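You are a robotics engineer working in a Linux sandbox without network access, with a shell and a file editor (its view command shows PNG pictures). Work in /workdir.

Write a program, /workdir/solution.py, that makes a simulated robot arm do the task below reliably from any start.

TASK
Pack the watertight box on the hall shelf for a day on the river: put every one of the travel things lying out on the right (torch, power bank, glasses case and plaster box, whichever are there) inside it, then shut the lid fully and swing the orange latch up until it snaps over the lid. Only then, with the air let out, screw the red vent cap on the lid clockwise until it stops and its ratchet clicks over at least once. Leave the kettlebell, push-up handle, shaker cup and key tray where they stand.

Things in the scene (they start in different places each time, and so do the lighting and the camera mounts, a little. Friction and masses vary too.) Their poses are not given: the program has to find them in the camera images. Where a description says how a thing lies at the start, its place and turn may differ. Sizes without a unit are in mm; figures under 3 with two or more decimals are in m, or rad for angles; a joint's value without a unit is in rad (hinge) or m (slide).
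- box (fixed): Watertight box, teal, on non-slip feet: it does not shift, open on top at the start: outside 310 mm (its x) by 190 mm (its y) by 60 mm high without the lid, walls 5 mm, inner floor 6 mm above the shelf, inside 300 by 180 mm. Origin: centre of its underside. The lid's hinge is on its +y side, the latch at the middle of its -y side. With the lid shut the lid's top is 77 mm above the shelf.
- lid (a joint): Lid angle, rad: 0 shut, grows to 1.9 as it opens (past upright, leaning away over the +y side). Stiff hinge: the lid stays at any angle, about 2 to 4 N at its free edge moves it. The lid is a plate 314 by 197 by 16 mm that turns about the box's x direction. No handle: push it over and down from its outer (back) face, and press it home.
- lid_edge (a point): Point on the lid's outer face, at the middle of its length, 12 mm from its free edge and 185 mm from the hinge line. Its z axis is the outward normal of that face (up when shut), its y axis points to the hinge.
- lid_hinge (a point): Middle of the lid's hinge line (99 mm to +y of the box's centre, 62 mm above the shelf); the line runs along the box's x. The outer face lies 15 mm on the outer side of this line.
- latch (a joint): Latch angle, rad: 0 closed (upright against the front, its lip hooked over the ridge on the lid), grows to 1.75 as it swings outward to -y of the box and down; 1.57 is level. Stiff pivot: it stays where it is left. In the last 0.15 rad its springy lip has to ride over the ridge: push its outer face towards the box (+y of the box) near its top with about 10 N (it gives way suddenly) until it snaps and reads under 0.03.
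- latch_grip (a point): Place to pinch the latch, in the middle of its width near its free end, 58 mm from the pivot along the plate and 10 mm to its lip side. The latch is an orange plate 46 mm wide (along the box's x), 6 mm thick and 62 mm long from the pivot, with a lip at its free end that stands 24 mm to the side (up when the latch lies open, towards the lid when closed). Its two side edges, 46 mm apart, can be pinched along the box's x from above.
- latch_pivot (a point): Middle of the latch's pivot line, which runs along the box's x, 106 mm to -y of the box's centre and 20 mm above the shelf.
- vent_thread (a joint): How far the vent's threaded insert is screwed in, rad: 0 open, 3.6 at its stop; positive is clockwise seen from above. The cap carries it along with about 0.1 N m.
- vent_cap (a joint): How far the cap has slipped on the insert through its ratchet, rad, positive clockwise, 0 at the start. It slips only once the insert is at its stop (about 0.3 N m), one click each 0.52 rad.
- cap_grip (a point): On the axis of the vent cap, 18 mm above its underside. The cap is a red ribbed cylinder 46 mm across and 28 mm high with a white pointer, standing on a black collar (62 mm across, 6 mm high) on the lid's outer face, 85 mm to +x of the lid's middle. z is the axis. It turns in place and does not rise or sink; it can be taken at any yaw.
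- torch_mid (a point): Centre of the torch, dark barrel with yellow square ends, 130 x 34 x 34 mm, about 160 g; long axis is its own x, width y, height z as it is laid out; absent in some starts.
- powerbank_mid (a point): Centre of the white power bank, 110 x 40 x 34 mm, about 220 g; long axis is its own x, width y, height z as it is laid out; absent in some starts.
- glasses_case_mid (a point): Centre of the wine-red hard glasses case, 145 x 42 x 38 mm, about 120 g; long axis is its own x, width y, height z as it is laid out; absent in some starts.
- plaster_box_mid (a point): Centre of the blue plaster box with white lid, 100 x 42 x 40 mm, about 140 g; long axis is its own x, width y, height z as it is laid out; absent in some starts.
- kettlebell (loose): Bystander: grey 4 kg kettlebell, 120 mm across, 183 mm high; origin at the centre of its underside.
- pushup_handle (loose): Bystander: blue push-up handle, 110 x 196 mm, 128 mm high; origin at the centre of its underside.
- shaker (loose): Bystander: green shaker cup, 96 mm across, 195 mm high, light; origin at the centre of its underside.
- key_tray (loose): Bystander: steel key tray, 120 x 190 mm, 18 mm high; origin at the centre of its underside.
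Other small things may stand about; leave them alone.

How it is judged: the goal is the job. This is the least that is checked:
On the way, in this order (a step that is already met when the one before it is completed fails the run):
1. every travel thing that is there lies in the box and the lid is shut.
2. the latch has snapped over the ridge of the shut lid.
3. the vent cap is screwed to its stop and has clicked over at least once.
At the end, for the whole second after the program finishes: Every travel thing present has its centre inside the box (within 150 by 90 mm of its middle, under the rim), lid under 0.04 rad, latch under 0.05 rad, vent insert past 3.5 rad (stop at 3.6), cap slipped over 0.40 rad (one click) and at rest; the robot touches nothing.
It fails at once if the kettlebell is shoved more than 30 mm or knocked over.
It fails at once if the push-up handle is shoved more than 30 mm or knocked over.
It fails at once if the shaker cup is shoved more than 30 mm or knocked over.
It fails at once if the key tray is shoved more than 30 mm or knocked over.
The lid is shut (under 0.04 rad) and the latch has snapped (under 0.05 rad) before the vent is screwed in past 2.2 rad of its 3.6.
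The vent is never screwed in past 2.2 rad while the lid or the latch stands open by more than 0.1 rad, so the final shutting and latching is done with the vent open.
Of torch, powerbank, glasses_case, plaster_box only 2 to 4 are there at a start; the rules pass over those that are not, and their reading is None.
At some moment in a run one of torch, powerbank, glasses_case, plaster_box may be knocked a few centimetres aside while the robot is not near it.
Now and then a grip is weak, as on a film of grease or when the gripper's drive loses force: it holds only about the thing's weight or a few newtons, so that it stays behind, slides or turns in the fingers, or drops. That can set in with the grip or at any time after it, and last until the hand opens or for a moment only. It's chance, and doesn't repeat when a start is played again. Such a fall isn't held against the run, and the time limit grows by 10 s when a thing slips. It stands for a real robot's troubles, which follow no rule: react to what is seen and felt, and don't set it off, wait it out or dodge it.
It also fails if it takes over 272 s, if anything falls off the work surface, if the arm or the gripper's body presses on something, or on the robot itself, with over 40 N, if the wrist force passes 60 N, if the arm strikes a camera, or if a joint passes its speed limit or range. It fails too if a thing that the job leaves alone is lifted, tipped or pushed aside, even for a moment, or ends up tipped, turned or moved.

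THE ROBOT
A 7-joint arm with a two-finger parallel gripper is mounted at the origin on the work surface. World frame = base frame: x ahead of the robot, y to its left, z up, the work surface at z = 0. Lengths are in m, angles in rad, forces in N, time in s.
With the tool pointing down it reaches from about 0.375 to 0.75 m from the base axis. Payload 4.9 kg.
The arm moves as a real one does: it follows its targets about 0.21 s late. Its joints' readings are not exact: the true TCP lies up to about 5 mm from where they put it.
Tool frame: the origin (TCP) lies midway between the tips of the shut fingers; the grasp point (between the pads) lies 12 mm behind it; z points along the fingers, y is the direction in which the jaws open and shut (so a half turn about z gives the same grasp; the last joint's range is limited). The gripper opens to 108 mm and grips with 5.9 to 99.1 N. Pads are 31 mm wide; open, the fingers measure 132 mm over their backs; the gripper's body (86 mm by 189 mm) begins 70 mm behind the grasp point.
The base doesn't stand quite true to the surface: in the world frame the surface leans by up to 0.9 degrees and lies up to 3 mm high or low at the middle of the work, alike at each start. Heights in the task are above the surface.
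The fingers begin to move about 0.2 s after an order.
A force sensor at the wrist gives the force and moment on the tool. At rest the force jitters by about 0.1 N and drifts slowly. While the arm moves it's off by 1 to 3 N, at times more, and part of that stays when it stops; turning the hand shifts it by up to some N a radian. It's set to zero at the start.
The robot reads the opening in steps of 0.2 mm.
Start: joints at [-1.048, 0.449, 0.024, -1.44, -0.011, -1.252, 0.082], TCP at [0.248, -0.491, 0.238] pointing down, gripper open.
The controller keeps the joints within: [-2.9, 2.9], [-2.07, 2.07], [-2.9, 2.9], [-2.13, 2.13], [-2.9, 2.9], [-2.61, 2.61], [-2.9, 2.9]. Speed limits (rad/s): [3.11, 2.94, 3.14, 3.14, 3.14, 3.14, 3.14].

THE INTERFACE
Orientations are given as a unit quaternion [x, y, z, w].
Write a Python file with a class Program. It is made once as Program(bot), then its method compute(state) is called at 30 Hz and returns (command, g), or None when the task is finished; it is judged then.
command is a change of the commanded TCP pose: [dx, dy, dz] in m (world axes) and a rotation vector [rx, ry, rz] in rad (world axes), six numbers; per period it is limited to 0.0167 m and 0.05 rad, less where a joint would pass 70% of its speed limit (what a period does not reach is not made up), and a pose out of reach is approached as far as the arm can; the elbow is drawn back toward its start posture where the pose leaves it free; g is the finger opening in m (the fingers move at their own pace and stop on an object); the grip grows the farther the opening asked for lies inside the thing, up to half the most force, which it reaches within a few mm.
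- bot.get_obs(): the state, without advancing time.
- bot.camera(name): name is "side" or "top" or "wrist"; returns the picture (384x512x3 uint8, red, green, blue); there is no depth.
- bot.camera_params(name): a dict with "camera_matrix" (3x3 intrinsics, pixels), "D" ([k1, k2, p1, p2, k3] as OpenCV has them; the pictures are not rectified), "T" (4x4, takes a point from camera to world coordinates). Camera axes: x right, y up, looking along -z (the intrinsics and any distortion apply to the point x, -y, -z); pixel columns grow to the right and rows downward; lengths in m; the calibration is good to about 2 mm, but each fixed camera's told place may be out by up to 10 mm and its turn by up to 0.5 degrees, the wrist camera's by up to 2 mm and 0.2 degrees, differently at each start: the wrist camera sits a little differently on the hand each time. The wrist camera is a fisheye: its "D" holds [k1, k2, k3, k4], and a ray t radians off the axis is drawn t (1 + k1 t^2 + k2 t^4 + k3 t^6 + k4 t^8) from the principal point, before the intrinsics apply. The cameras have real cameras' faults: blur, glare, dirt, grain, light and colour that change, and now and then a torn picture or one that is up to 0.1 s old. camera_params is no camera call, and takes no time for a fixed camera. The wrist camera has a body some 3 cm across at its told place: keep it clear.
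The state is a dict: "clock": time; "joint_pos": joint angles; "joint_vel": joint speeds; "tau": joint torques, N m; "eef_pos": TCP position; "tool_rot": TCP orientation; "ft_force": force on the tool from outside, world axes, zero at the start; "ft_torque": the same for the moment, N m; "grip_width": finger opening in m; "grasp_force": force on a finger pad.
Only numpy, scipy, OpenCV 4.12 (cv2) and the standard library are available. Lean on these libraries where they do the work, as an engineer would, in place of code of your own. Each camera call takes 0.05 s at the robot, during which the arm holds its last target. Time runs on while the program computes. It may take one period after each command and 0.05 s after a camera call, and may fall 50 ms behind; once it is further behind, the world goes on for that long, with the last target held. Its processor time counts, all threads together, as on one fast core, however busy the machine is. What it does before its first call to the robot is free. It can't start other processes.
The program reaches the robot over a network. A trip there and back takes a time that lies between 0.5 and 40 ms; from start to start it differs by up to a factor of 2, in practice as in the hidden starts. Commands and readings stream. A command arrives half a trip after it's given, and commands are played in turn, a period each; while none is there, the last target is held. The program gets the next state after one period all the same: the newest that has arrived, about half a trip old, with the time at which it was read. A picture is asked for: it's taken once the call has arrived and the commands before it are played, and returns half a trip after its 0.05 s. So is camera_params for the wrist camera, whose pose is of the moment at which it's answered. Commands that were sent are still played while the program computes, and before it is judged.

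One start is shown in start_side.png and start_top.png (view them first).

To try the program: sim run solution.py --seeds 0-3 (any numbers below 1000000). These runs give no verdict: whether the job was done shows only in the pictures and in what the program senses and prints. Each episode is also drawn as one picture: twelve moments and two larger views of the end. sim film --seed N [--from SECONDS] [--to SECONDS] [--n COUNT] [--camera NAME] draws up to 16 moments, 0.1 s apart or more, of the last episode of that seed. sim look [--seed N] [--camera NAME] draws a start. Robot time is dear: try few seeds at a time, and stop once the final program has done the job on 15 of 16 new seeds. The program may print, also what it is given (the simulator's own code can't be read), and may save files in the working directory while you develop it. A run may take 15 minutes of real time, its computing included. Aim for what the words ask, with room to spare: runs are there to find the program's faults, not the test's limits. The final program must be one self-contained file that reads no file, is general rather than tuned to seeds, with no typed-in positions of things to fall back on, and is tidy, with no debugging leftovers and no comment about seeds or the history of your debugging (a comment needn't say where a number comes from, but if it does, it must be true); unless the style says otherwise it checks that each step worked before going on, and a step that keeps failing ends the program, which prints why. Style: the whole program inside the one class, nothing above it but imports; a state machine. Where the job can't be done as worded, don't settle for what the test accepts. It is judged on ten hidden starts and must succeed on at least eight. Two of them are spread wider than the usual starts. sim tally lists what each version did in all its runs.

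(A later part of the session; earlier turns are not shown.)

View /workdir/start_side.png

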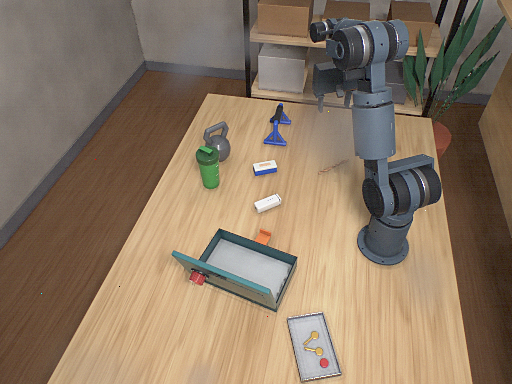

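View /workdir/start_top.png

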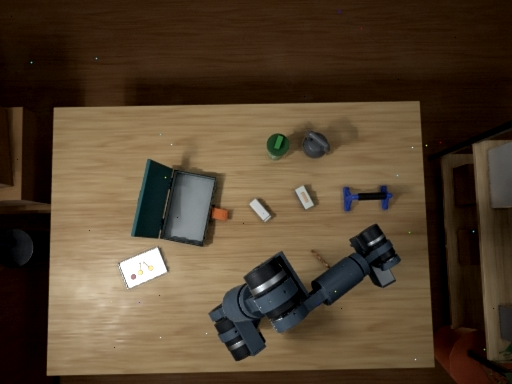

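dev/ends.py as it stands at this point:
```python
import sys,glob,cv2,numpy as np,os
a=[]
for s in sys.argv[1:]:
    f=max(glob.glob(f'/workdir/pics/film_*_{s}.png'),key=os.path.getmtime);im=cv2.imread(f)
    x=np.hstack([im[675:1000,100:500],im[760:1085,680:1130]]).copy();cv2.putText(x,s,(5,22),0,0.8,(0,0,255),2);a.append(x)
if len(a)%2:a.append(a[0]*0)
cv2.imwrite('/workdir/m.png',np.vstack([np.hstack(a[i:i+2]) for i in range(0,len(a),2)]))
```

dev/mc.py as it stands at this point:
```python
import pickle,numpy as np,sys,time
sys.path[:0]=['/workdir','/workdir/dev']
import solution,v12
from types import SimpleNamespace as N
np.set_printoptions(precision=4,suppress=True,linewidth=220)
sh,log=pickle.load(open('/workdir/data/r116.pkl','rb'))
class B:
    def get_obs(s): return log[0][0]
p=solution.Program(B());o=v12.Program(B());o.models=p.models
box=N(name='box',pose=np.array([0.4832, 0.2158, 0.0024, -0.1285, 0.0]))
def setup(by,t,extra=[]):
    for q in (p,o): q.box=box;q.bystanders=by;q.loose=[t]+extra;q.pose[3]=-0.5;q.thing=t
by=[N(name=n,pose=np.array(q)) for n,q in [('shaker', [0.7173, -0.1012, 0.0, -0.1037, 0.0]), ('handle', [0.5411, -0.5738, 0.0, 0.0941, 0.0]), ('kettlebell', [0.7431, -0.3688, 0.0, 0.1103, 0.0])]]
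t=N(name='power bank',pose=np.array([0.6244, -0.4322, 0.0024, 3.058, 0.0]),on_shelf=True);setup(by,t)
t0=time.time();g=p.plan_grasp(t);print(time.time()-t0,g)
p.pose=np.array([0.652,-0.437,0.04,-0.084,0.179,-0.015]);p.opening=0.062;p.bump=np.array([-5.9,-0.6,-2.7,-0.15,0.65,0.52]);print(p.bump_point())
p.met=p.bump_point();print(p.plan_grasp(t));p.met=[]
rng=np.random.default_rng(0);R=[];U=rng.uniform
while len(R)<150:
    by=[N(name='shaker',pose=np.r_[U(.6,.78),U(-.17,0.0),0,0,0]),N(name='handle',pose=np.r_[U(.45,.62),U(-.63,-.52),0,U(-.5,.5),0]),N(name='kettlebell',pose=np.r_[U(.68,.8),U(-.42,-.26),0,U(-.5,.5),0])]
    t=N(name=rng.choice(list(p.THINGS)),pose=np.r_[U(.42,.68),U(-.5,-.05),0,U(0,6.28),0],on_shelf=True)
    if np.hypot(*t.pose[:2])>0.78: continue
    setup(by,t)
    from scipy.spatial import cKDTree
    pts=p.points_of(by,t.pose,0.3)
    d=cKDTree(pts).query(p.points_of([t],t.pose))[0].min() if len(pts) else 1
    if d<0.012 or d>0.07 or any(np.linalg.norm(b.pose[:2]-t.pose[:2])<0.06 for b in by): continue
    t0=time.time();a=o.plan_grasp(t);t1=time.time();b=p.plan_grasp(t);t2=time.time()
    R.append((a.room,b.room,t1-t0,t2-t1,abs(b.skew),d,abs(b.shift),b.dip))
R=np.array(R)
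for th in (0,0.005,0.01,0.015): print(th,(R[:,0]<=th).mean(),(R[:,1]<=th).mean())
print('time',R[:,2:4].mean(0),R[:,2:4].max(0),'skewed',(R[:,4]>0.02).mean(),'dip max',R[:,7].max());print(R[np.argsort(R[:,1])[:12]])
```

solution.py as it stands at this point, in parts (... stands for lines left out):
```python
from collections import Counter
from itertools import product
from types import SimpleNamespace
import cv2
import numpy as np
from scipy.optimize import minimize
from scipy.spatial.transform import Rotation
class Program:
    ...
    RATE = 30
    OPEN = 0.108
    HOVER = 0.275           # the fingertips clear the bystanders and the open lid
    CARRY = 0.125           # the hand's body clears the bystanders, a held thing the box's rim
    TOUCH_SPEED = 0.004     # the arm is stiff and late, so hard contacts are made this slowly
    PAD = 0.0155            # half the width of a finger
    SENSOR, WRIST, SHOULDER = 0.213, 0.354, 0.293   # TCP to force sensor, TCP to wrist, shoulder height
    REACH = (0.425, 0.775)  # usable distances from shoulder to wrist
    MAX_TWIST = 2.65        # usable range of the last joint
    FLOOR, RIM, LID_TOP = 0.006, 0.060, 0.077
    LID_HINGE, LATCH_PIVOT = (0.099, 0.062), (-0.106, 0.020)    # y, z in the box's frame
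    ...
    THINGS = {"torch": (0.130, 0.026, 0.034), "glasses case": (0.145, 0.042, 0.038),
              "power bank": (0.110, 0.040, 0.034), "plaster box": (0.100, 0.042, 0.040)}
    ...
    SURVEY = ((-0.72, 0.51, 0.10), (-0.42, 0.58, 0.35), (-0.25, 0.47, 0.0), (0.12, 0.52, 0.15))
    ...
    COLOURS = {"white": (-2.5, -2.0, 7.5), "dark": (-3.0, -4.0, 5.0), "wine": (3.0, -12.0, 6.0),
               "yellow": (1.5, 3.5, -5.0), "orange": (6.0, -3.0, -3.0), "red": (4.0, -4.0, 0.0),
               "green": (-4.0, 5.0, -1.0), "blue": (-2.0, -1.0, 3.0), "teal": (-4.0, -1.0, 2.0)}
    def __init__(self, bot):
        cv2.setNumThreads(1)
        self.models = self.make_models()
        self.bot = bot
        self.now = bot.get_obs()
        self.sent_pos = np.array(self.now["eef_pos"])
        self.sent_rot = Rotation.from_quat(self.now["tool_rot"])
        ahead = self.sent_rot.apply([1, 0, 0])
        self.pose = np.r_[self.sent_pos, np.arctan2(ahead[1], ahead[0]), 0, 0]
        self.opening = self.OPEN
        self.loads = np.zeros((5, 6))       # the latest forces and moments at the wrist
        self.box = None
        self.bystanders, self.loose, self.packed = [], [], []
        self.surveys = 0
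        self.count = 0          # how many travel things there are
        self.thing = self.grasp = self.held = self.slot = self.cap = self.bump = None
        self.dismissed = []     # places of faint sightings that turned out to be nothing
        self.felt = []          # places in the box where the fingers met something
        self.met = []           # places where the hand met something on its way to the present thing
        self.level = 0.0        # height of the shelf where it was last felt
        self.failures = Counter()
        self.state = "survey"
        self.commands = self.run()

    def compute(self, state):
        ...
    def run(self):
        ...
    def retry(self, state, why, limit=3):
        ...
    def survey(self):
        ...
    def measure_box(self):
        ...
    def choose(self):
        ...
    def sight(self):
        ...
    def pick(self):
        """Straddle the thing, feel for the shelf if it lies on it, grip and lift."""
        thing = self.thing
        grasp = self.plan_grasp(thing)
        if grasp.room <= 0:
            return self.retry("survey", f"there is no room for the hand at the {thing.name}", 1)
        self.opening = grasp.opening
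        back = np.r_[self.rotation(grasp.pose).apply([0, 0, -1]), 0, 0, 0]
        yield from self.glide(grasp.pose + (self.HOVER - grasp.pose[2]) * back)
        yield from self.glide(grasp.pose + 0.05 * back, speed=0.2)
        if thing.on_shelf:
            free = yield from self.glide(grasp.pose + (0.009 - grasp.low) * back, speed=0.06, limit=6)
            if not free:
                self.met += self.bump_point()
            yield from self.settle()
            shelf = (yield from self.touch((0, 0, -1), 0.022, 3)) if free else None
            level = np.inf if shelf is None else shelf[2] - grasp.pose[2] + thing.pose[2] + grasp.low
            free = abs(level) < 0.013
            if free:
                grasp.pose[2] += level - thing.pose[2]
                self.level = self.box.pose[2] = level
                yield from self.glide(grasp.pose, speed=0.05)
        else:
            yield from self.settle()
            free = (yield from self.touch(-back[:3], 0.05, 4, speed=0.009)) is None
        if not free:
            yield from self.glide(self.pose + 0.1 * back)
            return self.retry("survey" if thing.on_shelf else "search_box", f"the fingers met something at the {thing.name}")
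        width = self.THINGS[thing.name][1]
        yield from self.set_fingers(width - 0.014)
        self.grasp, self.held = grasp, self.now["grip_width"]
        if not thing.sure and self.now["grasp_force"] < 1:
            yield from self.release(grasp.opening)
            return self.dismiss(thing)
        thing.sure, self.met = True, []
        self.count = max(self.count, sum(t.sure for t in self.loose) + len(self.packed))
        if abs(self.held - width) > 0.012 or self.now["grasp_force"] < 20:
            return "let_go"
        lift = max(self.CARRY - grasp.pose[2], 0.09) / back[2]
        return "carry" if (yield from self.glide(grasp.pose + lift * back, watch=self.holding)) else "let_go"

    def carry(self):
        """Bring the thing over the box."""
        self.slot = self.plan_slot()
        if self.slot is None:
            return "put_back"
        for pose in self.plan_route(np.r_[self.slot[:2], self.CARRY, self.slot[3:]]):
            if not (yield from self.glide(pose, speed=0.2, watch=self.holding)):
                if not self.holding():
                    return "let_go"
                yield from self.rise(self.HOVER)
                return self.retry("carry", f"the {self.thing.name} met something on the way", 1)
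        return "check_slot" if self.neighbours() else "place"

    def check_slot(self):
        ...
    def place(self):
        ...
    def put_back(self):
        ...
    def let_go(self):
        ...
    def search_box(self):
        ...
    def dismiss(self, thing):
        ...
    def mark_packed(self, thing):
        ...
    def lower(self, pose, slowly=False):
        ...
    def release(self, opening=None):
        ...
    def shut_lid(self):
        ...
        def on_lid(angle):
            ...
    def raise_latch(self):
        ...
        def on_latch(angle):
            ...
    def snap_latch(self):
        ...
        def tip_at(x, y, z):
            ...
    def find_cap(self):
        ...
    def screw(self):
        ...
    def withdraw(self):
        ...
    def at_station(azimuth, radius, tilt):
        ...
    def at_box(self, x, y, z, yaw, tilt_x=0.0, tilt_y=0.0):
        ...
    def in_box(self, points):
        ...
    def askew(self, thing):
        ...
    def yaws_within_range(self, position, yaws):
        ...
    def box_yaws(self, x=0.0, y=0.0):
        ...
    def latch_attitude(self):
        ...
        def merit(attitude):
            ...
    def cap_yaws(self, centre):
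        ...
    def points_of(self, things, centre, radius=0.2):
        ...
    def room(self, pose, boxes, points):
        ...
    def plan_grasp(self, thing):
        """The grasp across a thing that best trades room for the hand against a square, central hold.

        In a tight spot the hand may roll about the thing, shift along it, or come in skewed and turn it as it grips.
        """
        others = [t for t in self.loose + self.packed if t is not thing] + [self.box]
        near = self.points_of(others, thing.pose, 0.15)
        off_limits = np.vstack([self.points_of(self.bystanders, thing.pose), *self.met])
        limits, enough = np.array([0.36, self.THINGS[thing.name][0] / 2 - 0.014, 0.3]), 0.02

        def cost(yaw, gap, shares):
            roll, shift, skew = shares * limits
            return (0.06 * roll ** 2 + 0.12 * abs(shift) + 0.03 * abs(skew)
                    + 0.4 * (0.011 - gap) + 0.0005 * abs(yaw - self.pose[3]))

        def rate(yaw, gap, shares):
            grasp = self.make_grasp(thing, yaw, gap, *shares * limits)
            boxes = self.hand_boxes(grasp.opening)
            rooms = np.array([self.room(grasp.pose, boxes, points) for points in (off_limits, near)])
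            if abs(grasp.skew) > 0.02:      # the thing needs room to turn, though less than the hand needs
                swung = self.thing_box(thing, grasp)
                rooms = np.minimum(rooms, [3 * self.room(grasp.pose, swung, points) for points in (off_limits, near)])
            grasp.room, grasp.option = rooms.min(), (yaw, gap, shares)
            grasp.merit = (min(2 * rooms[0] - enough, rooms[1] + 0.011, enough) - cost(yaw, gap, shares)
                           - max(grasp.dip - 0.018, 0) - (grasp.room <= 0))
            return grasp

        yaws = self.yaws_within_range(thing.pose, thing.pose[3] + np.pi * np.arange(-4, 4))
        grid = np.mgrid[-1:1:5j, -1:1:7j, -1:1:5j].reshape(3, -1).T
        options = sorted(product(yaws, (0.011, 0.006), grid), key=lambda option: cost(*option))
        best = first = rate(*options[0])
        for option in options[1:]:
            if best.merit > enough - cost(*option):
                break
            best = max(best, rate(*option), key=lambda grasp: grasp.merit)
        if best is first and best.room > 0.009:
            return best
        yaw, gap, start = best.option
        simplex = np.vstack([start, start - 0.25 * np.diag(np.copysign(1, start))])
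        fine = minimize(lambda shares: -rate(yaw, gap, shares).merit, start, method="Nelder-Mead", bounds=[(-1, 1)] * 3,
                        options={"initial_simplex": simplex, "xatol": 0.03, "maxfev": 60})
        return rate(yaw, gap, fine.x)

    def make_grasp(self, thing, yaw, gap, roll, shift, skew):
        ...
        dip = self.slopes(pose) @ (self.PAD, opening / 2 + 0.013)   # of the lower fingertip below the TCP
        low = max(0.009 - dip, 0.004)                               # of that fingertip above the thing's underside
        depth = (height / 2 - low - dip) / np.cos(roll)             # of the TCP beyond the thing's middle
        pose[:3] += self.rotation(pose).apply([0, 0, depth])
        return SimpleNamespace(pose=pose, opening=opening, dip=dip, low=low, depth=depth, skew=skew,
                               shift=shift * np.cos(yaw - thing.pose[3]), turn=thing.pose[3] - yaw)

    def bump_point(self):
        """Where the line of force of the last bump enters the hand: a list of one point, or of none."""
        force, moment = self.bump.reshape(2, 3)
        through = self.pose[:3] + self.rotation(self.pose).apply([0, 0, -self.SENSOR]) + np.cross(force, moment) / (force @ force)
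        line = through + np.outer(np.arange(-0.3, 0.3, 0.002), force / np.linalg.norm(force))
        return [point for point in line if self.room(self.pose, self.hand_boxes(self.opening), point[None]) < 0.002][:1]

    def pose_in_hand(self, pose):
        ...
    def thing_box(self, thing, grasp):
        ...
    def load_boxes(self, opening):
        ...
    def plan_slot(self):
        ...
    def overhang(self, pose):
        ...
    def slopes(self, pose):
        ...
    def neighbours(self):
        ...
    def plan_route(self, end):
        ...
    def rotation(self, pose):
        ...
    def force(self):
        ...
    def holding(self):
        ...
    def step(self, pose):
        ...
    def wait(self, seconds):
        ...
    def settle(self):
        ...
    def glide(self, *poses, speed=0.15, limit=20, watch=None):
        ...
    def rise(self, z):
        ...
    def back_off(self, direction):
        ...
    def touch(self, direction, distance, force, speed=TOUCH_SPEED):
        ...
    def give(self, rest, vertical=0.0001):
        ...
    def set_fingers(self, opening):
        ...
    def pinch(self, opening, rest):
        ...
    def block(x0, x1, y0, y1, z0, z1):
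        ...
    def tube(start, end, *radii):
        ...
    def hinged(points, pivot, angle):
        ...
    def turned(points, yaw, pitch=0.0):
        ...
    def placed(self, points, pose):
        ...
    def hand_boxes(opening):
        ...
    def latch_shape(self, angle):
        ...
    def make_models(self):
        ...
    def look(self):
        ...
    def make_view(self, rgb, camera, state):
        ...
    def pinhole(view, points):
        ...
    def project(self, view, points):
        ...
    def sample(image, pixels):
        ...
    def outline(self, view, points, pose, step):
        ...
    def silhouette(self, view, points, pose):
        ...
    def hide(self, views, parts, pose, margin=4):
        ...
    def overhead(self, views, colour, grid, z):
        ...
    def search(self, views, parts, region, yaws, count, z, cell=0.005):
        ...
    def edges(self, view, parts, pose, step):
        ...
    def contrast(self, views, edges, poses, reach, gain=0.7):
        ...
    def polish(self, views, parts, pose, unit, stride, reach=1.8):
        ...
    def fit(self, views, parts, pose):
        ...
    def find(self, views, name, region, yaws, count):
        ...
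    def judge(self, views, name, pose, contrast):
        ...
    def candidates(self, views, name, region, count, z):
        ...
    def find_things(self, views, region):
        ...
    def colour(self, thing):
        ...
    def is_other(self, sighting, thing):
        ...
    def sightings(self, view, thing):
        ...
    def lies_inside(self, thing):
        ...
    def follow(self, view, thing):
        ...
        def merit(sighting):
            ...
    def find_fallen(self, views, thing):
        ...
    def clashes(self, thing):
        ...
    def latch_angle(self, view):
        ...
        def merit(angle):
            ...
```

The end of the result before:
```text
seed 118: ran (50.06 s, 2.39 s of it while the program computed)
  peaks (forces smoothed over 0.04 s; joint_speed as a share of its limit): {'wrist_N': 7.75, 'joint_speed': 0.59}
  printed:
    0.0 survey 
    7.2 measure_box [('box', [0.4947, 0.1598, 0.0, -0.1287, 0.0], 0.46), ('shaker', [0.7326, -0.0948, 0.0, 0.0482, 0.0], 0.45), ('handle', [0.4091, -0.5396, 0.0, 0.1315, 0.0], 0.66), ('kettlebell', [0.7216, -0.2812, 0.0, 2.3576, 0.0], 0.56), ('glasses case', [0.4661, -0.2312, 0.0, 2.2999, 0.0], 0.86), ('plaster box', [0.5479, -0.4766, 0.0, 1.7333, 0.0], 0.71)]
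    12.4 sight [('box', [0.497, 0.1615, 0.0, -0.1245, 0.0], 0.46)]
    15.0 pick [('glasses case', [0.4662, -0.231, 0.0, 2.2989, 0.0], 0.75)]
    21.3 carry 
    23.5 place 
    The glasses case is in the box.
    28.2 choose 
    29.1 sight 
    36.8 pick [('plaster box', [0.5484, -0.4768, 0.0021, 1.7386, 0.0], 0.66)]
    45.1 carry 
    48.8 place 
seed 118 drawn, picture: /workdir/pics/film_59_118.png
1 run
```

```bash
cd /workdir && sim run solution.py --seeds 122-125 | grep -v drawn; sim tally | tail -1; python3 dev/ends.py 122 123 124 125
```

View /workdir/m.png

```text
seed 122: ran (116.92 s, 3.1 s of it while the program computed)
  peaks (forces smoothed over 0.04 s; joint_speed as a share of its limit): {'wrist_N': 24.22, 'joint_speed': 0.57}
  printed:
    The glasses case is in the box.
    The power bank is in the box.
    The box is packed, shut and latched, and the vent is screwed in.
seed 123: ran (145.56 s, 6.97 s of it while the program computed)
  peaks (forces smoothed over 0.04 s; joint_speed as a share of its limit): {'wrist_N': 26.14, 'joint_speed': 0.58}
  printed:
    The torch is in the box.
    The power bank is in the box.
    Trying again: a faint sighting was no travel thing.
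    The box is packed, shut and latched, and the vent is screwed in.
seed 124: ran (155.81 s, 4.88 s of it while the program computed)
  peaks (forces smoothed over 0.04 s; joint_speed as a share of its limit): {'wrist_N': 22.92, 'joint_speed': 0.55}
  printed:
    The torch is in the box.
    The glasses case is in the box.
    The power bank is in the box.
    The plaster box is in the box.
    The box is packed, shut and latched, and the vent is screwed in.
seed 125: ran (113.79 s, 2.88 s of it while the program computed)
  peaks (forces smoothed over 0.04 s; joint_speed as a share of its limit): {'wrist_N': 24.02, 'joint_speed': 0.59}
  printed:
    The glasses case is in the box.
    The power bank is in the box.
    The box is packed, shut and latched, and the vent is screwed in.
4 run
version 18, solution.py as it stands: 4 runs, on seeds 122-125; peak wrist force 26 N, highest fall 2 mm, largest shift of a thing to be left alone 0 mm
```

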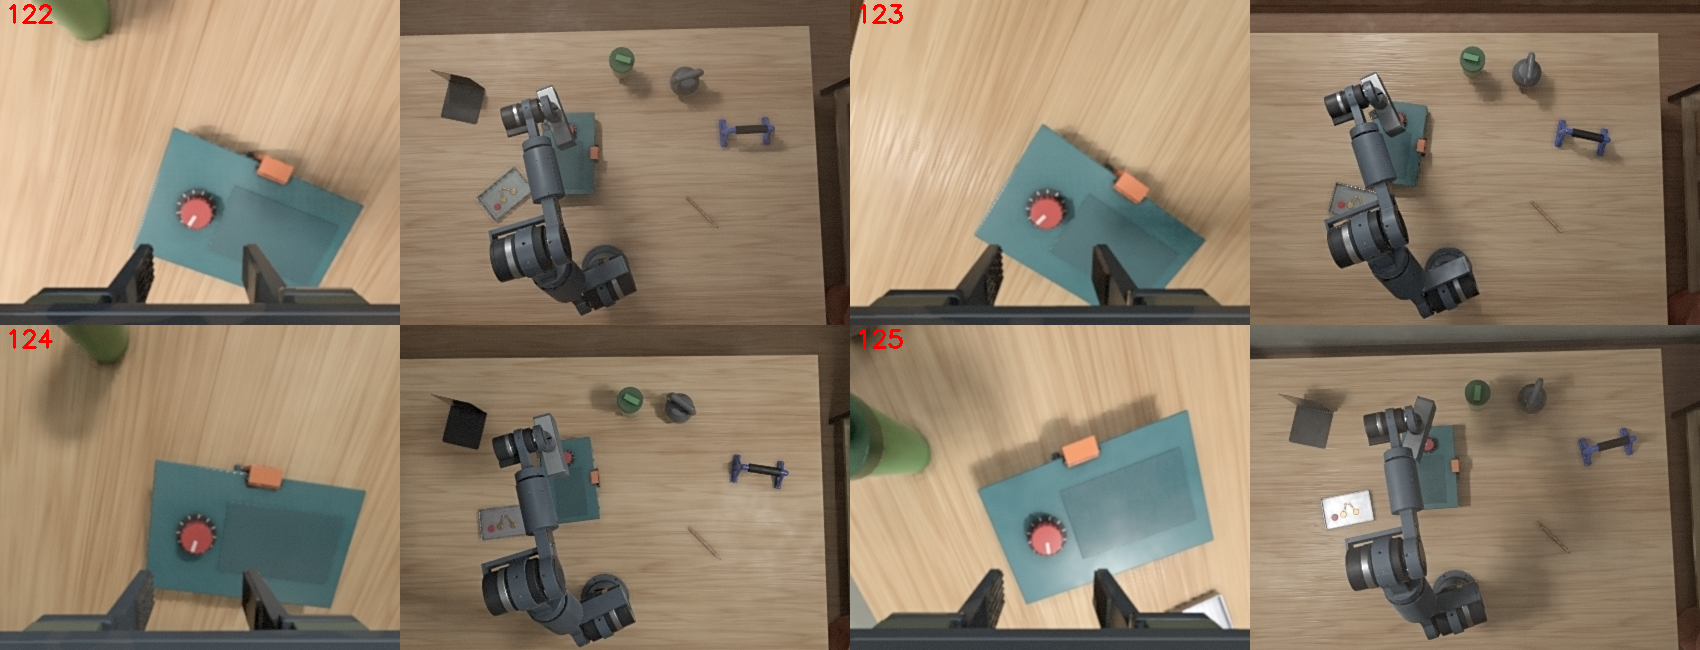

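```bash
cd /workdir && sim run solution.py --seeds 126-129 | grep -v drawn; sim tally | tail -1; python3 dev/ends.py 126 127 128 129
```

View /workdir/m.png

```text
seed 126: ran (159.35 s, 9.73 s of it while the program computed)
  peaks (forces smoothed over 0.04 s; joint_speed as a share of its limit): {'wrist_N': 25.24, 'joint_speed': 0.58}
  printed:
    The torch is in the box.
    The power bank is in the box.
    Trying again: a faint sighting was no travel thing.
    Trying again: a faint sighting was no travel thing.
    The box is packed, shut and latched, and the vent is screwed in.
seed 127: ran (115.07 s, 3.01 s of it while the program computed)
  peaks (forces smoothed over 0.04 s; joint_speed as a share of its limit): {'wrist_N': 28.44, 'joint_speed': 0.52}
  printed:
    The glasses case is in the box.
    Trying again: the plaster box has moved.
    The plaster box is in the box.
    The box is packed, shut and latched, and the vent is screwed in.
seed 128: ran (148.38 s, 8.43 s of it while the program computed)
  peaks (forces smoothed over 0.04 s; joint_speed as a share of its limit): {'wrist_N': 23.16, 'joint_speed': 0.54}
  printed:
    The plaster box is in the box.
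    Trying again: the power bank slipped from the fingers.
    The power bank is in the box.
    Trying again: a faint sighting was no travel thing.
    The box is packed, shut and latched, and the vent is screwed in.
seed 129: ran (115.99 s, 2.75 s of it while the program computed)
  peaks (forces smoothed over 0.04 s; joint_speed as a share of its limit): {'wrist_N': 23.71, 'joint_speed': 0.49}
  printed:
    The glasses case is in the box.
    The power bank is in the box.
    The box is packed, shut and latched, and the vent is screwed in.
4 run
version 18, solution.py as it stands: 8 runs, on seeds 122-129; peak wrist force 28 N, highest fall 2 mm, largest shift of a thing to be left alone 0 mm
```

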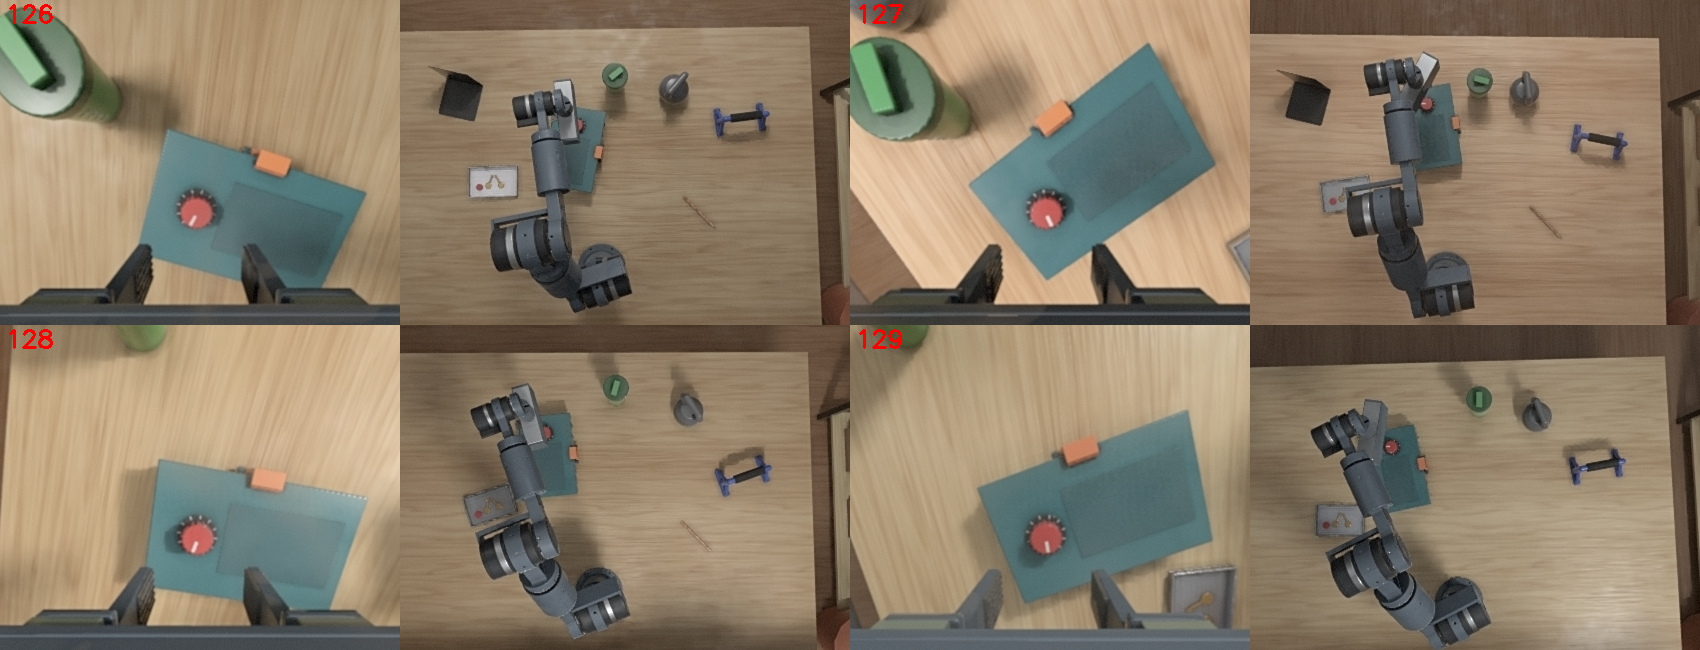

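```bash
cd /workdir && sim run solution.py --seeds 130-133 | grep -v drawn; sim tally | tail -1; python3 dev/ends.py 130 131 132 133
```

View /workdir/m.png

```text
seed 130: ran (117.72 s, 3.54 s of it while the program computed)
  peaks (forces smoothed over 0.04 s; joint_speed as a share of its limit): {'wrist_N': 24.04, 'joint_speed': 0.59}
  printed:
    The glasses case is in the box.
    The plaster box is in the box.
    The box is packed, shut and latched, and the vent is screwed in.
seed 131: ran (100.16 s, 15.78 s of it while the program computed)
  peaks (forces smoothed over 0.04 s; joint_speed as a share of its limit): {'wrist_N': 11.66, 'joint_speed': 0.56}
  printed:
    The torch is in the box.
    The glasses case is in the box.
    The plaster box is in the box.
    Trying again: the power bank has moved.
    Trying again: there is no room for the hand at the power bank.
    Giving up: there is no room for the hand at the power bank.
seed 132: ran (148.17 s, 7.56 s of it while the program computed)
  peaks (forces smoothed over 0.04 s; joint_speed as a share of its limit): {'wrist_N': 23.4, 'joint_speed': 0.52}
  printed:
    The glasses case is in the box.
    The plaster box is in the box.
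    The power bank is in the box.
    The box is packed, shut and latched, and the vent is screwed in.
seed 133: ran (116.55 s, 3.13 s of it while the program computed)
  peaks (forces smoothed over 0.04 s; joint_speed as a share of its limit): {'wrist_N': 26.32, 'joint_speed': 0.58}
  printed:
    The plaster box is in the box.
    The glasses case is in the box.
    The box is packed, shut and latched, and the vent is screwed in.
4 run
version 18, solution.py as it stands: 12 runs, on seeds 122-133; peak wrist force 28 N, highest fall 2 mm, largest shift of a thing to be left alone 0 mm
```

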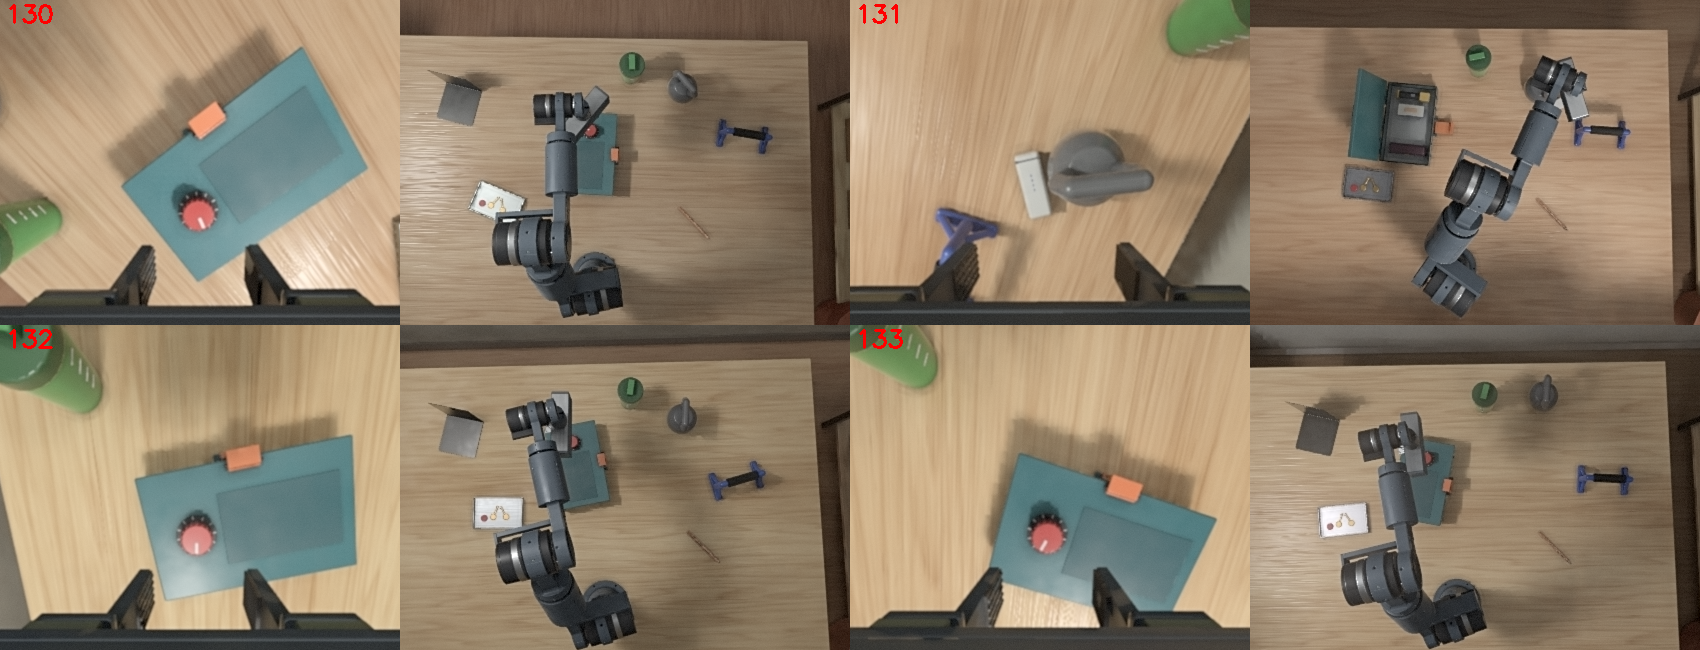

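```bash
cd /workdir && cp solution.py dev/v18.py && python3 - <<'EOF'
s=open('solution.py').read()
def rep(a,b):
    global s
    assert s.count(a)==1,(s.count(a),a)
    s=s.replace(a,b)
rep('''        if grasp.room <= 0:
            return self.retry("survey", f"there is no room''','''        if grasp.cramped and thing.on_shelf and thing.sure:
            self.push = self.plan_push(thing)
            if self.push and self.push.room > max(grasp.room, 0.004):
                return self.retry("push_clear", f"the {thing.name} lies too close to its neighbours")
        if grasp.room <= 0:
            return self.retry("survey", f"there is no room''')
rep('''    def carry(self):
''','''    def push_clear(self):
        """Slide a hemmed-in thing into the open with the shut fingertips."""
        start, move = self.push.start, np.r_[self.push.move, 0, 0, 0]
        back = np.r_[self.rotation(start).apply([0, 0, -1]), 0, 0, 0]
        self.opening = 0.0
        yield from self.glide(start + (self.HOVER - start[2]) * back)
        yield from self.settle()
        down = (yield from self.glide(start + 0.05 * back, limit=6)) and (yield from self.glide(start, speed=0.03, limit=5))
        if down and (yield from self.glide(start + move, speed=0.025, limit=6)):
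            self.thing.pose = self.thing.pose + self.push.shift
        else:
            self.met += self.bump_point()
        yield from self.glide(self.pose + (self.HOVER - self.pose[2]) * back)
        return "sight"

    def carry(self):
''')
rep('self.thing = self.grasp = self.held =','self.thing = self.grasp = self.push = self.held =')
rep('''            grasp.room, grasp.option = rooms.min(), (yaw, gap, shares)
''','''            grasp.room, grasp.cramped, grasp.option = rooms.min(), (rooms <= (0.011, 0)).any(), (yaw, gap, shares)
''')
rep('if best is first and best.room > 0.009:','if best is first and not best.cramped:')
rep('''    def bump_point(self):
''','''    def plan_push(self, thing):
        """The push along or across a thing that brings it farthest into the open with room for the hand, or None."""
        length, width, height = self.THINGS[thing.name]
        others = [t for t in self.loose + self.bystanders if t is not thing] + [self.box]
        points = np.vstack([self.points_of(others, thing.pose, 0.25), *self.met])
        body = np.float32([[-length / 2, length / 2, -width / 2, width / 2, -height, 0]])
        hand, pushes = self.hand_boxes(0.0), []
        for quarter, half in enumerate(np.array([length, width, length, width]) / 2):
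            ahead = self.turned([1, 0, 0], thing.pose[3] + quarter * np.pi / 2)
            places = thing.pose[:3] + np.outer(np.arange(0, 0.101, 0.01), ahead)
            gaps = np.array([self.room(np.r_[place, thing.pose[3], 0, 0], body, points) for place in places])
            free = (gaps > min(gaps[0] - 0.002, 0.015)) & (np.abs(np.hypot(*places[:, :2].T) - 0.58) < 0.21)
            places = places[:1 + np.cumprod(free[1:]).sum()]
            openness = np.linalg.norm(places[:, None, :2] - points[:, :2], axis=2).min(1, initial=0.12)
            yaws = self.yaws_within_range(thing.pose, thing.pose[3] + np.pi / 2 * np.arange(-8, 8))
            for yaw, *tilt in product(yaws, *[np.linspace(-0.45, 0.45, 5)] * 2) if len(places) > 2 else ():
                lean = np.hypot(*tilt)
                standoff = (half + self.PAD + 0.008 + 0.02 * lean) * ahead
                offset = np.r_[(0, 0, 0.015 + self.PAD * lean) - standoff, yaw, self.turned([*tilt, 0], yaw)[:2]]
                stops = [np.r_[place, 0, 0, 0] + offset for place in places]
                rooms = np.minimum.accumulate([self.room(stop, hand, points) for stop in stops[::2]])
                for room, stop, place, gain in list(zip(rooms, stops[::2], places[::2], openness[::2] - openness[0]))[1:]:
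                    if gain > 0.005:
                        pushes.append(SimpleNamespace(start=stops[0], move=stop[:3] - stops[0][:3] + 0.008 * ahead, room=room,
                                                      shift=np.r_[place - places[0], 0, 0],
                                                      merit=min(room, 0.018) + 0.15 * gain - 0.01 * lean ** 2))
        return max(pushes, key=lambda push: push.merit, default=None)

    def bump_point(self):
''')
open('solution.py','w').write(s)
EOF
cat > dev/mc2.py <<'EOF'
import pickle,numpy as np,sys,time
sys.path[:0]=['/workdir','/workdir/dev']
import solution
from scipy.spatial import cKDTree
from types import SimpleNamespace as N
np.set_printoptions(precision=3,suppress=True,linewidth=220)
class B:
    def get_obs(s): return {"eef_pos":[0.248,-0.491,0.238],"tool_rot":[1,0,0,0]}
p=solution.Program(B());p.box=N(name='box',pose=np.array([0.4832, 0.2158, 0.0, -0.1285, 0.0]))
rng=np.random.default_rng(1);U=rng.uniform;n=0;tot=0;res=[]
while n<40:
    by=[N(name='shaker',pose=np.r_[U(.66,.78),U(-.14,0.0),0,0,0]),N(name='handle',pose=np.r_[U(.4,.62),U(-.63,-.52),0,U(-.4,.4),0]),N(name='kettlebell',pose=np.r_[U(.68,.8),U(-.42,-.26),0,U(0,3.14),0])]
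    t=N(name=str(rng.choice(list(p.THINGS))),pose=np.r_[U(.42,.68),U(-.5,-.05),0,U(0,6.28),0],on_shelf=True)
    if np.hypot(*t.pose[:2])>0.76: continue
    p.bystanders=by;p.loose=[t];p.thing=t;p.pose[3]=-0.5
    pts=p.points_of(by,t.pose,0.3)
    if not len(pts) or any(np.linalg.norm(b.pose[:2]-t.pose[:2])<0.06 for b in by): continue
    L,W,H=p.THINGS[t.name]
    d=p.room(np.r_[t.pose[:4],0,0],np.float32([[-L/2,L/2,-W/2,W/2,-H,0]]),pts)
    if not 0<d<0.02: continue
    tot+=1;g=p.plan_grasp(t)
    if not g.cramped: continue
    n+=1;line=[t.name,t.pose[:2].round(2),'room %.3f'%g.room];r0=g.room
    for k in range(3):
        t0=time.time();q=p.plan_push(t);dt=time.time()-t0
        if not(q and q.room>max(g.room,0.004)): line.append('no push %s'%(q and round(q.room,3)));break
        t.pose=t.pose+q.shift;g=p.plan_grasp(t);line.append('push %.2f room %.3f lean %.2f (%.1fs) -> %.3f'%(np.linalg.norm(q.shift),q.room,np.hypot(*q.start[4:]),dt,g.room))
        if not g.cramped: break
    print(*line);res.append((r0,g.room))
res=np.array(res);print(tot,(res<=0).sum(0),(res<=0.011).sum(0))
EOF
python3 dev/mc2.py
```

```text
power bank [ 0.67 -0.07] room 0.005 push 0.10 room 0.015 lean 0.45 (0.8s) -> 0.020
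power bank [ 0.64 -0.37] room 0.011 push 0.10 room 0.017 lean 0.45 (1.6s) -> 0.020
torch [ 0.65 -0.35] room 0.003 push 0.10 room 0.011 lean 0.32 (1.5s) -> 0.021
torch [ 0.54 -0.48] room -0.006 no push -0.006
glasses case [ 0.6 -0.1] room 0.003 push 0.10 room 0.016 lean 0.45 (1.0s) -> 0.020
plaster box [ 0.63 -0.27] room 0.004 push 0.10 room 0.018 lean 0.50 (1.6s) -> -0.017 no push None
plaster box [ 0.64 -0.27] room -0.004 push 0.08 room 0.019 lean 0.32 (1.6s) -> -0.007 no push -0.006
power bank [ 0.64 -0.35] room -0.006 push 0.10 room 0.019 lean 0.50 (1.9s) -> 0.020
plaster box [ 0.56 -0.4 ] room 0.001 no push -0.006
power bank [ 0.62 -0.36] room 0.007 push 0.10 room 0.016 lean 0.45 (1.4s) -> 0.025
plaster box [ 0.67 -0.27] room 0.011 push 0.08 room 0.015 lean 0.45 (1.2s) -> 0.020
glasses case [ 0.63 -0.23] room 0.002 no push -0.003
torch [ 0.67 -0.19] room -0.002 push 0.06 room 0.025 lean 0.45 (1.0s) -> -0.021 push 0.02 room 0.014 lean 0.50 (0.8s) -> -0.009 no push -0.004
torch [ 0.63 -0.35] room -0.015 push 0.04 room 0.018 lean 0.45 (2.1s) -> -0.021 push 0.02 room 0.009 lean 0.64 (1.5s) -> -0.027 no push None
torch [ 0.61 -0.31] room -0.005 push 0.02 room 0.019 lean 0.45 (1.4s) -> 0.012
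plaster box [ 0.62 -0.39] room 0.003 no push -0.006
torch [ 0.64 -0.32] room 0.010 push 0.04 room 0.021 lean 0.32 (1.3s) -> 0.006 no push -0.002
plaster box [ 0.49 -0.41] room 0.005 push 0.08 room 0.018 lean 0.50 (2.7s) -> 0.018
power bank [ 0.62 -0.1 ] room 0.006 push 0.10 room 0.023 lean 0.45 (1.5s) -> 0.020
power bank [ 0.59 -0.05] room 0.006 push 0.08 room 0.017 lean 0.45 (1.4s) -> 0.020
glasses case [ 0.64 -0.34] room 0.003 push 0.08 room 0.018 lean 0.50 (1.3s) -> -0.006 push 0.04 room 0.009 lean 0.45 (1.0s) -> -0.001 no push None
power bank [ 0.6  -0.41] room -0.002 push 0.04 room 0.018 lean 0.50 (1.9s) -> -0.004 no push None
torch [ 0.63 -0.05] room 0.006 push 0.10 room 0.011 lean 0.50 (1.4s) -> 0.020
torch [ 0.5  -0.47] room 0.011 push 0.04 room 0.024 lean 0.23 (1.7s) -> 0.020
power bank [ 0.59 -0.42] room 0.001 push 0.02 room 0.018 lean 0.00 (2.3s) -> 0.020
power bank [ 0.66 -0.06] room 0.007 push 0.10 room 0.024 lean 0.45 (1.1s) -> 0.020
power bank [ 0.66 -0.28] room 0.010 push 0.10 room 0.020 lean 0.45 (1.0s) -> 0.025
power bank [ 0.67 -0.3 ] room -0.015 push 0.04 room 0.017 lean 0.32 (1.8s) -> -0.006 push 0.08 room 0.016 lean 0.64 (1.7s) -> 0.006 push 0.06 room 0.007 lean 0.45 (1.6s) -> 0.012
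plaster box [ 0.51 -0.47] room 0.007 push 0.10 room 0.015 lean 0.45 (2.1s) -> 0.047
plaster box [ 0.48 -0.41] room 0.000 push 0.10 room 0.017 lean 0.32 (1.5s) -> 0.033
torch [ 0.66 -0.28] room 0.001 push 0.10 room 0.017 lean 0.50 (1.1s) -> 0.021
glasses case [ 0.58 -0.39] room 0.006 no push -0.004
power bank [ 0.55 -0.48] room 0.006 push 0.06 room 0.014 lean 0.50 (2.2s) -> 0.020
plaster box [ 0.61 -0.28] room -0.012 push 0.04 room 0.020 lean 0.32 (1.6s) -> 0.001 push 0.02 room 0.015 lean 0.45 (1.4s) -> 0.005 push 0.02 room 0.012 lean 0.45 (1.3s) -> 0.010
plaster box [ 0.62 -0.11] room -0.013 push 0.10 room 0.015 lean 0.45 (0.6s) -> 0.023
power bank [ 0.52 -0.44] room 0.002 push 0.10 room 0.008 lean 0.45 (1.6s) -> 0.021
plaster box [ 0.64 -0.08] room 0.002 push 0.10 room 0.012 lean 0.45 (0.6s) -> 0.021
glasses case [ 0.63 -0.24] room 0.009 push 0.10 room 0.011 lean 0.64 (1.0s) -> 0.020
plaster box [ 0.48 -0.4 ] room 0.008 push 0.10 room 0.019 lean 0.45 (1.6s) -> 0.020
torch [ 0.48 -0.44] room 0.007 push 0.10 room 0.020 lean 0.50 (1.9s) -> 0.020
217 [10  7] [40 13]
```

```bash
cd /workdir && python3 - <<'EOF'
s=open('solution.py').read()
def rep(a,b):
    global s
    assert s.count(a)==1,(s.count(a),a)
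    s=s.replace(a,b)
i=s.index('    def plan_push(self, thing):');j=s.index('    def bump_point(self):')
s=s[:i]+'''    def plan_push(self, thing, least):
        """The best push along or across a thing, or None if none gives the hand the least room during and after it."""
        length, width, height = self.THINGS[thing.name]
        others = [t for t in self.loose + self.bystanders if t is not thing] + [self.box]
        points = np.vstack([self.points_of(others, thing.pose, 0.25), *self.met])
        body = np.float32([[-length / 2, length / 2, -width / 2, width / 2, -height, 0]])
        yaws = self.yaws_within_range(thing.pose, thing.pose[3] + np.pi / 2 * np.arange(-8, 8))
        pushes = []
        for quarter, half in enumerate(np.array([length, width, length, width]) / 2):
            ahead = self.turned([1, 0, 0], thing.pose[3] + quarter * np.pi / 2)
            places = thing.pose[:3] + np.outer(np.linspace(0, 0.1, 6), ahead)
            gaps = np.array([self.room(np.r_[place, thing.pose[3], 0, 0], body, points) for place in places])
            free = (gaps > min(gaps[0] - 0.002, 0.015)) & (np.abs(np.hypot(*places[:, :2].T) - 0.58) < 0.2)
            places = places[:1 + np.cumprod(free[1:]).sum()]
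            after = {i: self.room_to_grasp(thing, places[i], points) for i in range(1, len(places))}
            ends = [i for i in after if after[i] > least]
            for yaw, *tilt in product(yaws, *[np.linspace(-0.45, 0.45, 5)] * 2) if ends else ():
                lean = np.hypot(*tilt)
                tip = (0, 0, 0.015 + self.PAD * lean) - (half + self.PAD + 0.008 + 0.02 * lean) * ahead
                stops = [np.r_[place + tip, yaw, self.turned([*tilt, 0], yaw)[:2]] for place in places[:ends[-1] + 1]]
                during = np.minimum.accumulate([self.room(stop, self.hand_boxes(0.0), points) for stop in stops])
                pushes += [SimpleNamespace(start=stops[0], shift=places[i] - places[0],
                                           merit=min(during[i], 0.018) + min(after[i], 0.025) - 0.01 * lean ** 2 - 0.0003 * i)
                           for i in ends if during[i] > least]
        return max(pushes, key=lambda push: push.merit, default=None)

    def room_to_grasp(self, thing, place, points):
        """The room that the best of a few plain grasps would have if a thing lay at a place."""
        moved = SimpleNamespace(name=thing.name, pose=np.r_[place, thing.pose[3:]])
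        yaws = self.yaws_within_range(place, thing.pose[3] + np.pi * np.arange(-4, 4))
        grasps = [self.make_grasp(moved, yaw, 0.011, roll, shift, 0)
                  for yaw, roll, shift in product(yaws, (-0.3, 0, 0.3), (-0.035, 0, 0.035))]
        return max(self.room(grasp.pose, self.hand_boxes(grasp.opening), points) for grasp in grasps)

'''+s[j:]
rep('''            self.push = self.plan_push(thing)
            if self.push and self.push.room > max(grasp.room, 0.004):
''','''            self.push = self.plan_push(thing, max(grasp.room, 0.002) + 0.002)
            if self.push:
''')
rep('''        start, move = self.push.start, np.r_[self.push.move, 0, 0, 0]
''','''        start, shift = self.push.start, self.push.shift
        end = start + np.r_[shift + 0.008 * shift / np.linalg.norm(shift), 0, 0, 0]     # the fingertips start a little short
''')
rep('''self.glide(start + move, speed=0.025, limit=6)):
            self.thing.pose = self.thing.pose + self.push.shift
''','''self.glide(end, speed=0.025, limit=6)):
            self.thing.pose = self.thing.pose + np.r_[shift, 0, 0]
''')
open('solution.py','w').write(s)
m=open('dev/mc2.py').read()
m=m.replace("p.plan_push(t)","p.plan_push(t,max(g.room,0.002)+0.002)").replace("if not(q and q.room>max(g.room,0.004)): line.append('no push %s'%(q and round(q.room,3)))","if not q: line.append('no push')").replace("t.pose+q.shift","t.pose+np.r_[q.shift,0,0]").replace("q.room","q.merit")
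open('dev/mc2.py','w').write(m)
EOF
python3 dev/mc2.py; awk 'length>130{print FILENAME": "FNR": "length}' solution.py
```

```text
power bank [ 0.67 -0.07] room 0.005 push 0.04 room 0.038 lean 0.50 (1.0s) -> 0.020
power bank [ 0.64 -0.37] room 0.011 push 0.08 room 0.039 lean 0.45 (1.5s) -> 0.021
torch [ 0.65 -0.35] room 0.003 push 0.10 room 0.020 lean 0.32 (1.8s) -> 0.021
torch [ 0.54 -0.48] room -0.006 no push
glasses case [ 0.6 -0.1] room 0.003 push 0.08 room 0.039 lean 0.50 (1.2s) -> 0.021
plaster box [ 0.63 -0.27] room 0.004 no push
plaster box [ 0.64 -0.27] room -0.004 push 0.06 room 0.013 lean 0.64 (1.7s) -> 0.020
power bank [ 0.64 -0.35] room -0.006 push 0.06 room 0.040 lean 0.32 (2.1s) -> 0.020
plaster box [ 0.56 -0.4 ] room 0.001 no push
power bank [ 0.62 -0.36] room 0.007 push 0.04 room 0.038 lean 0.45 (1.1s) -> 0.020
plaster box [ 0.67 -0.27] room 0.011 push 0.06 room 0.037 lean 0.45 (1.0s) -> 0.020
glasses case [ 0.63 -0.23] room 0.002 no push
torch [ 0.67 -0.19] room -0.002 no push
torch [ 0.63 -0.35] room -0.015 no push
torch [ 0.61 -0.31] room -0.005 push 0.06 room 0.027 lean 0.45 (1.5s) -> 0.020
plaster box [ 0.62 -0.39] room 0.003 no push
torch [ 0.64 -0.32] room 0.010 no push
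plaster box [ 0.49 -0.41] room 0.005 push 0.04 room 0.040 lean 0.45 (3.3s) -> 0.022
power bank [ 0.62 -0.1 ] room 0.006 push 0.04 room 0.040 lean 0.45 (1.7s) -> 0.020
power bank [ 0.59 -0.05] room 0.006 push 0.04 room 0.040 lean 0.45 (1.5s) -> 0.020
glasses case [ 0.64 -0.34] room 0.003 no push
power bank [ 0.6  -0.41] room -0.002 no push
torch [ 0.63 -0.05] room 0.006 push 0.04 room 0.037 lean 0.50 (1.1s) -> 0.021
torch [ 0.5  -0.47] room 0.011 push 0.10 room 0.041 lean 0.00 (2.0s) -> 0.020
power bank [ 0.59 -0.42] room 0.001 push 0.04 room 0.033 lean 0.50 (2.2s) -> 0.020
power bank [ 0.66 -0.06] room 0.007 push 0.08 room 0.041 lean 0.32 (1.2s) -> 0.020
power bank [ 0.66 -0.28] room 0.010 push 0.04 room 0.040 lean 0.45 (1.2s) -> 0.021
power bank [ 0.67 -0.3 ] room -0.015 push 0.06 room 0.013 lean 0.45 (1.4s) -> 0.012
plaster box [ 0.51 -0.47] room 0.007 push 0.04 room 0.040 lean 0.50 (2.1s) -> 0.020
plaster box [ 0.48 -0.41] room 0.000 push 0.08 room 0.040 lean 0.23 (1.9s) -> 0.026
torch [ 0.66 -0.28] room 0.001 push 0.06 room 0.039 lean 0.50 (1.3s) -> 0.021
glasses case [ 0.58 -0.39] room 0.006 no push
power bank [ 0.55 -0.48] room 0.006 push 0.08 room 0.042 lean 0.00 (2.1s) -> 0.020
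plaster box [ 0.61 -0.28] room -0.012 push 0.06 room 0.016 lean 0.64 (1.7s) -> 0.014
plaster box [ 0.62 -0.11] room -0.013 push 0.06 room 0.037 lean 0.45 (0.8s) -> 0.020
power bank [ 0.52 -0.44] room 0.002 push 0.08 room 0.032 lean 0.23 (2.2s) -> 0.020
plaster box [ 0.64 -0.08] room 0.002 push 0.04 room 0.035 lean 0.50 (0.9s) -> 0.020
glasses case [ 0.63 -0.24] room 0.009 push 0.04 room 0.031 lean 0.64 (1.0s) -> 0.020
plaster box [ 0.48 -0.4 ] room 0.008 push 0.04 room 0.034 lean 0.45 (2.3s) -> 0.020
torch [ 0.48 -0.44] room 0.007 push 0.08 room 0.031 lean 0.23 (2.6s) -> 0.018
217 [10  4] [40 11]
```

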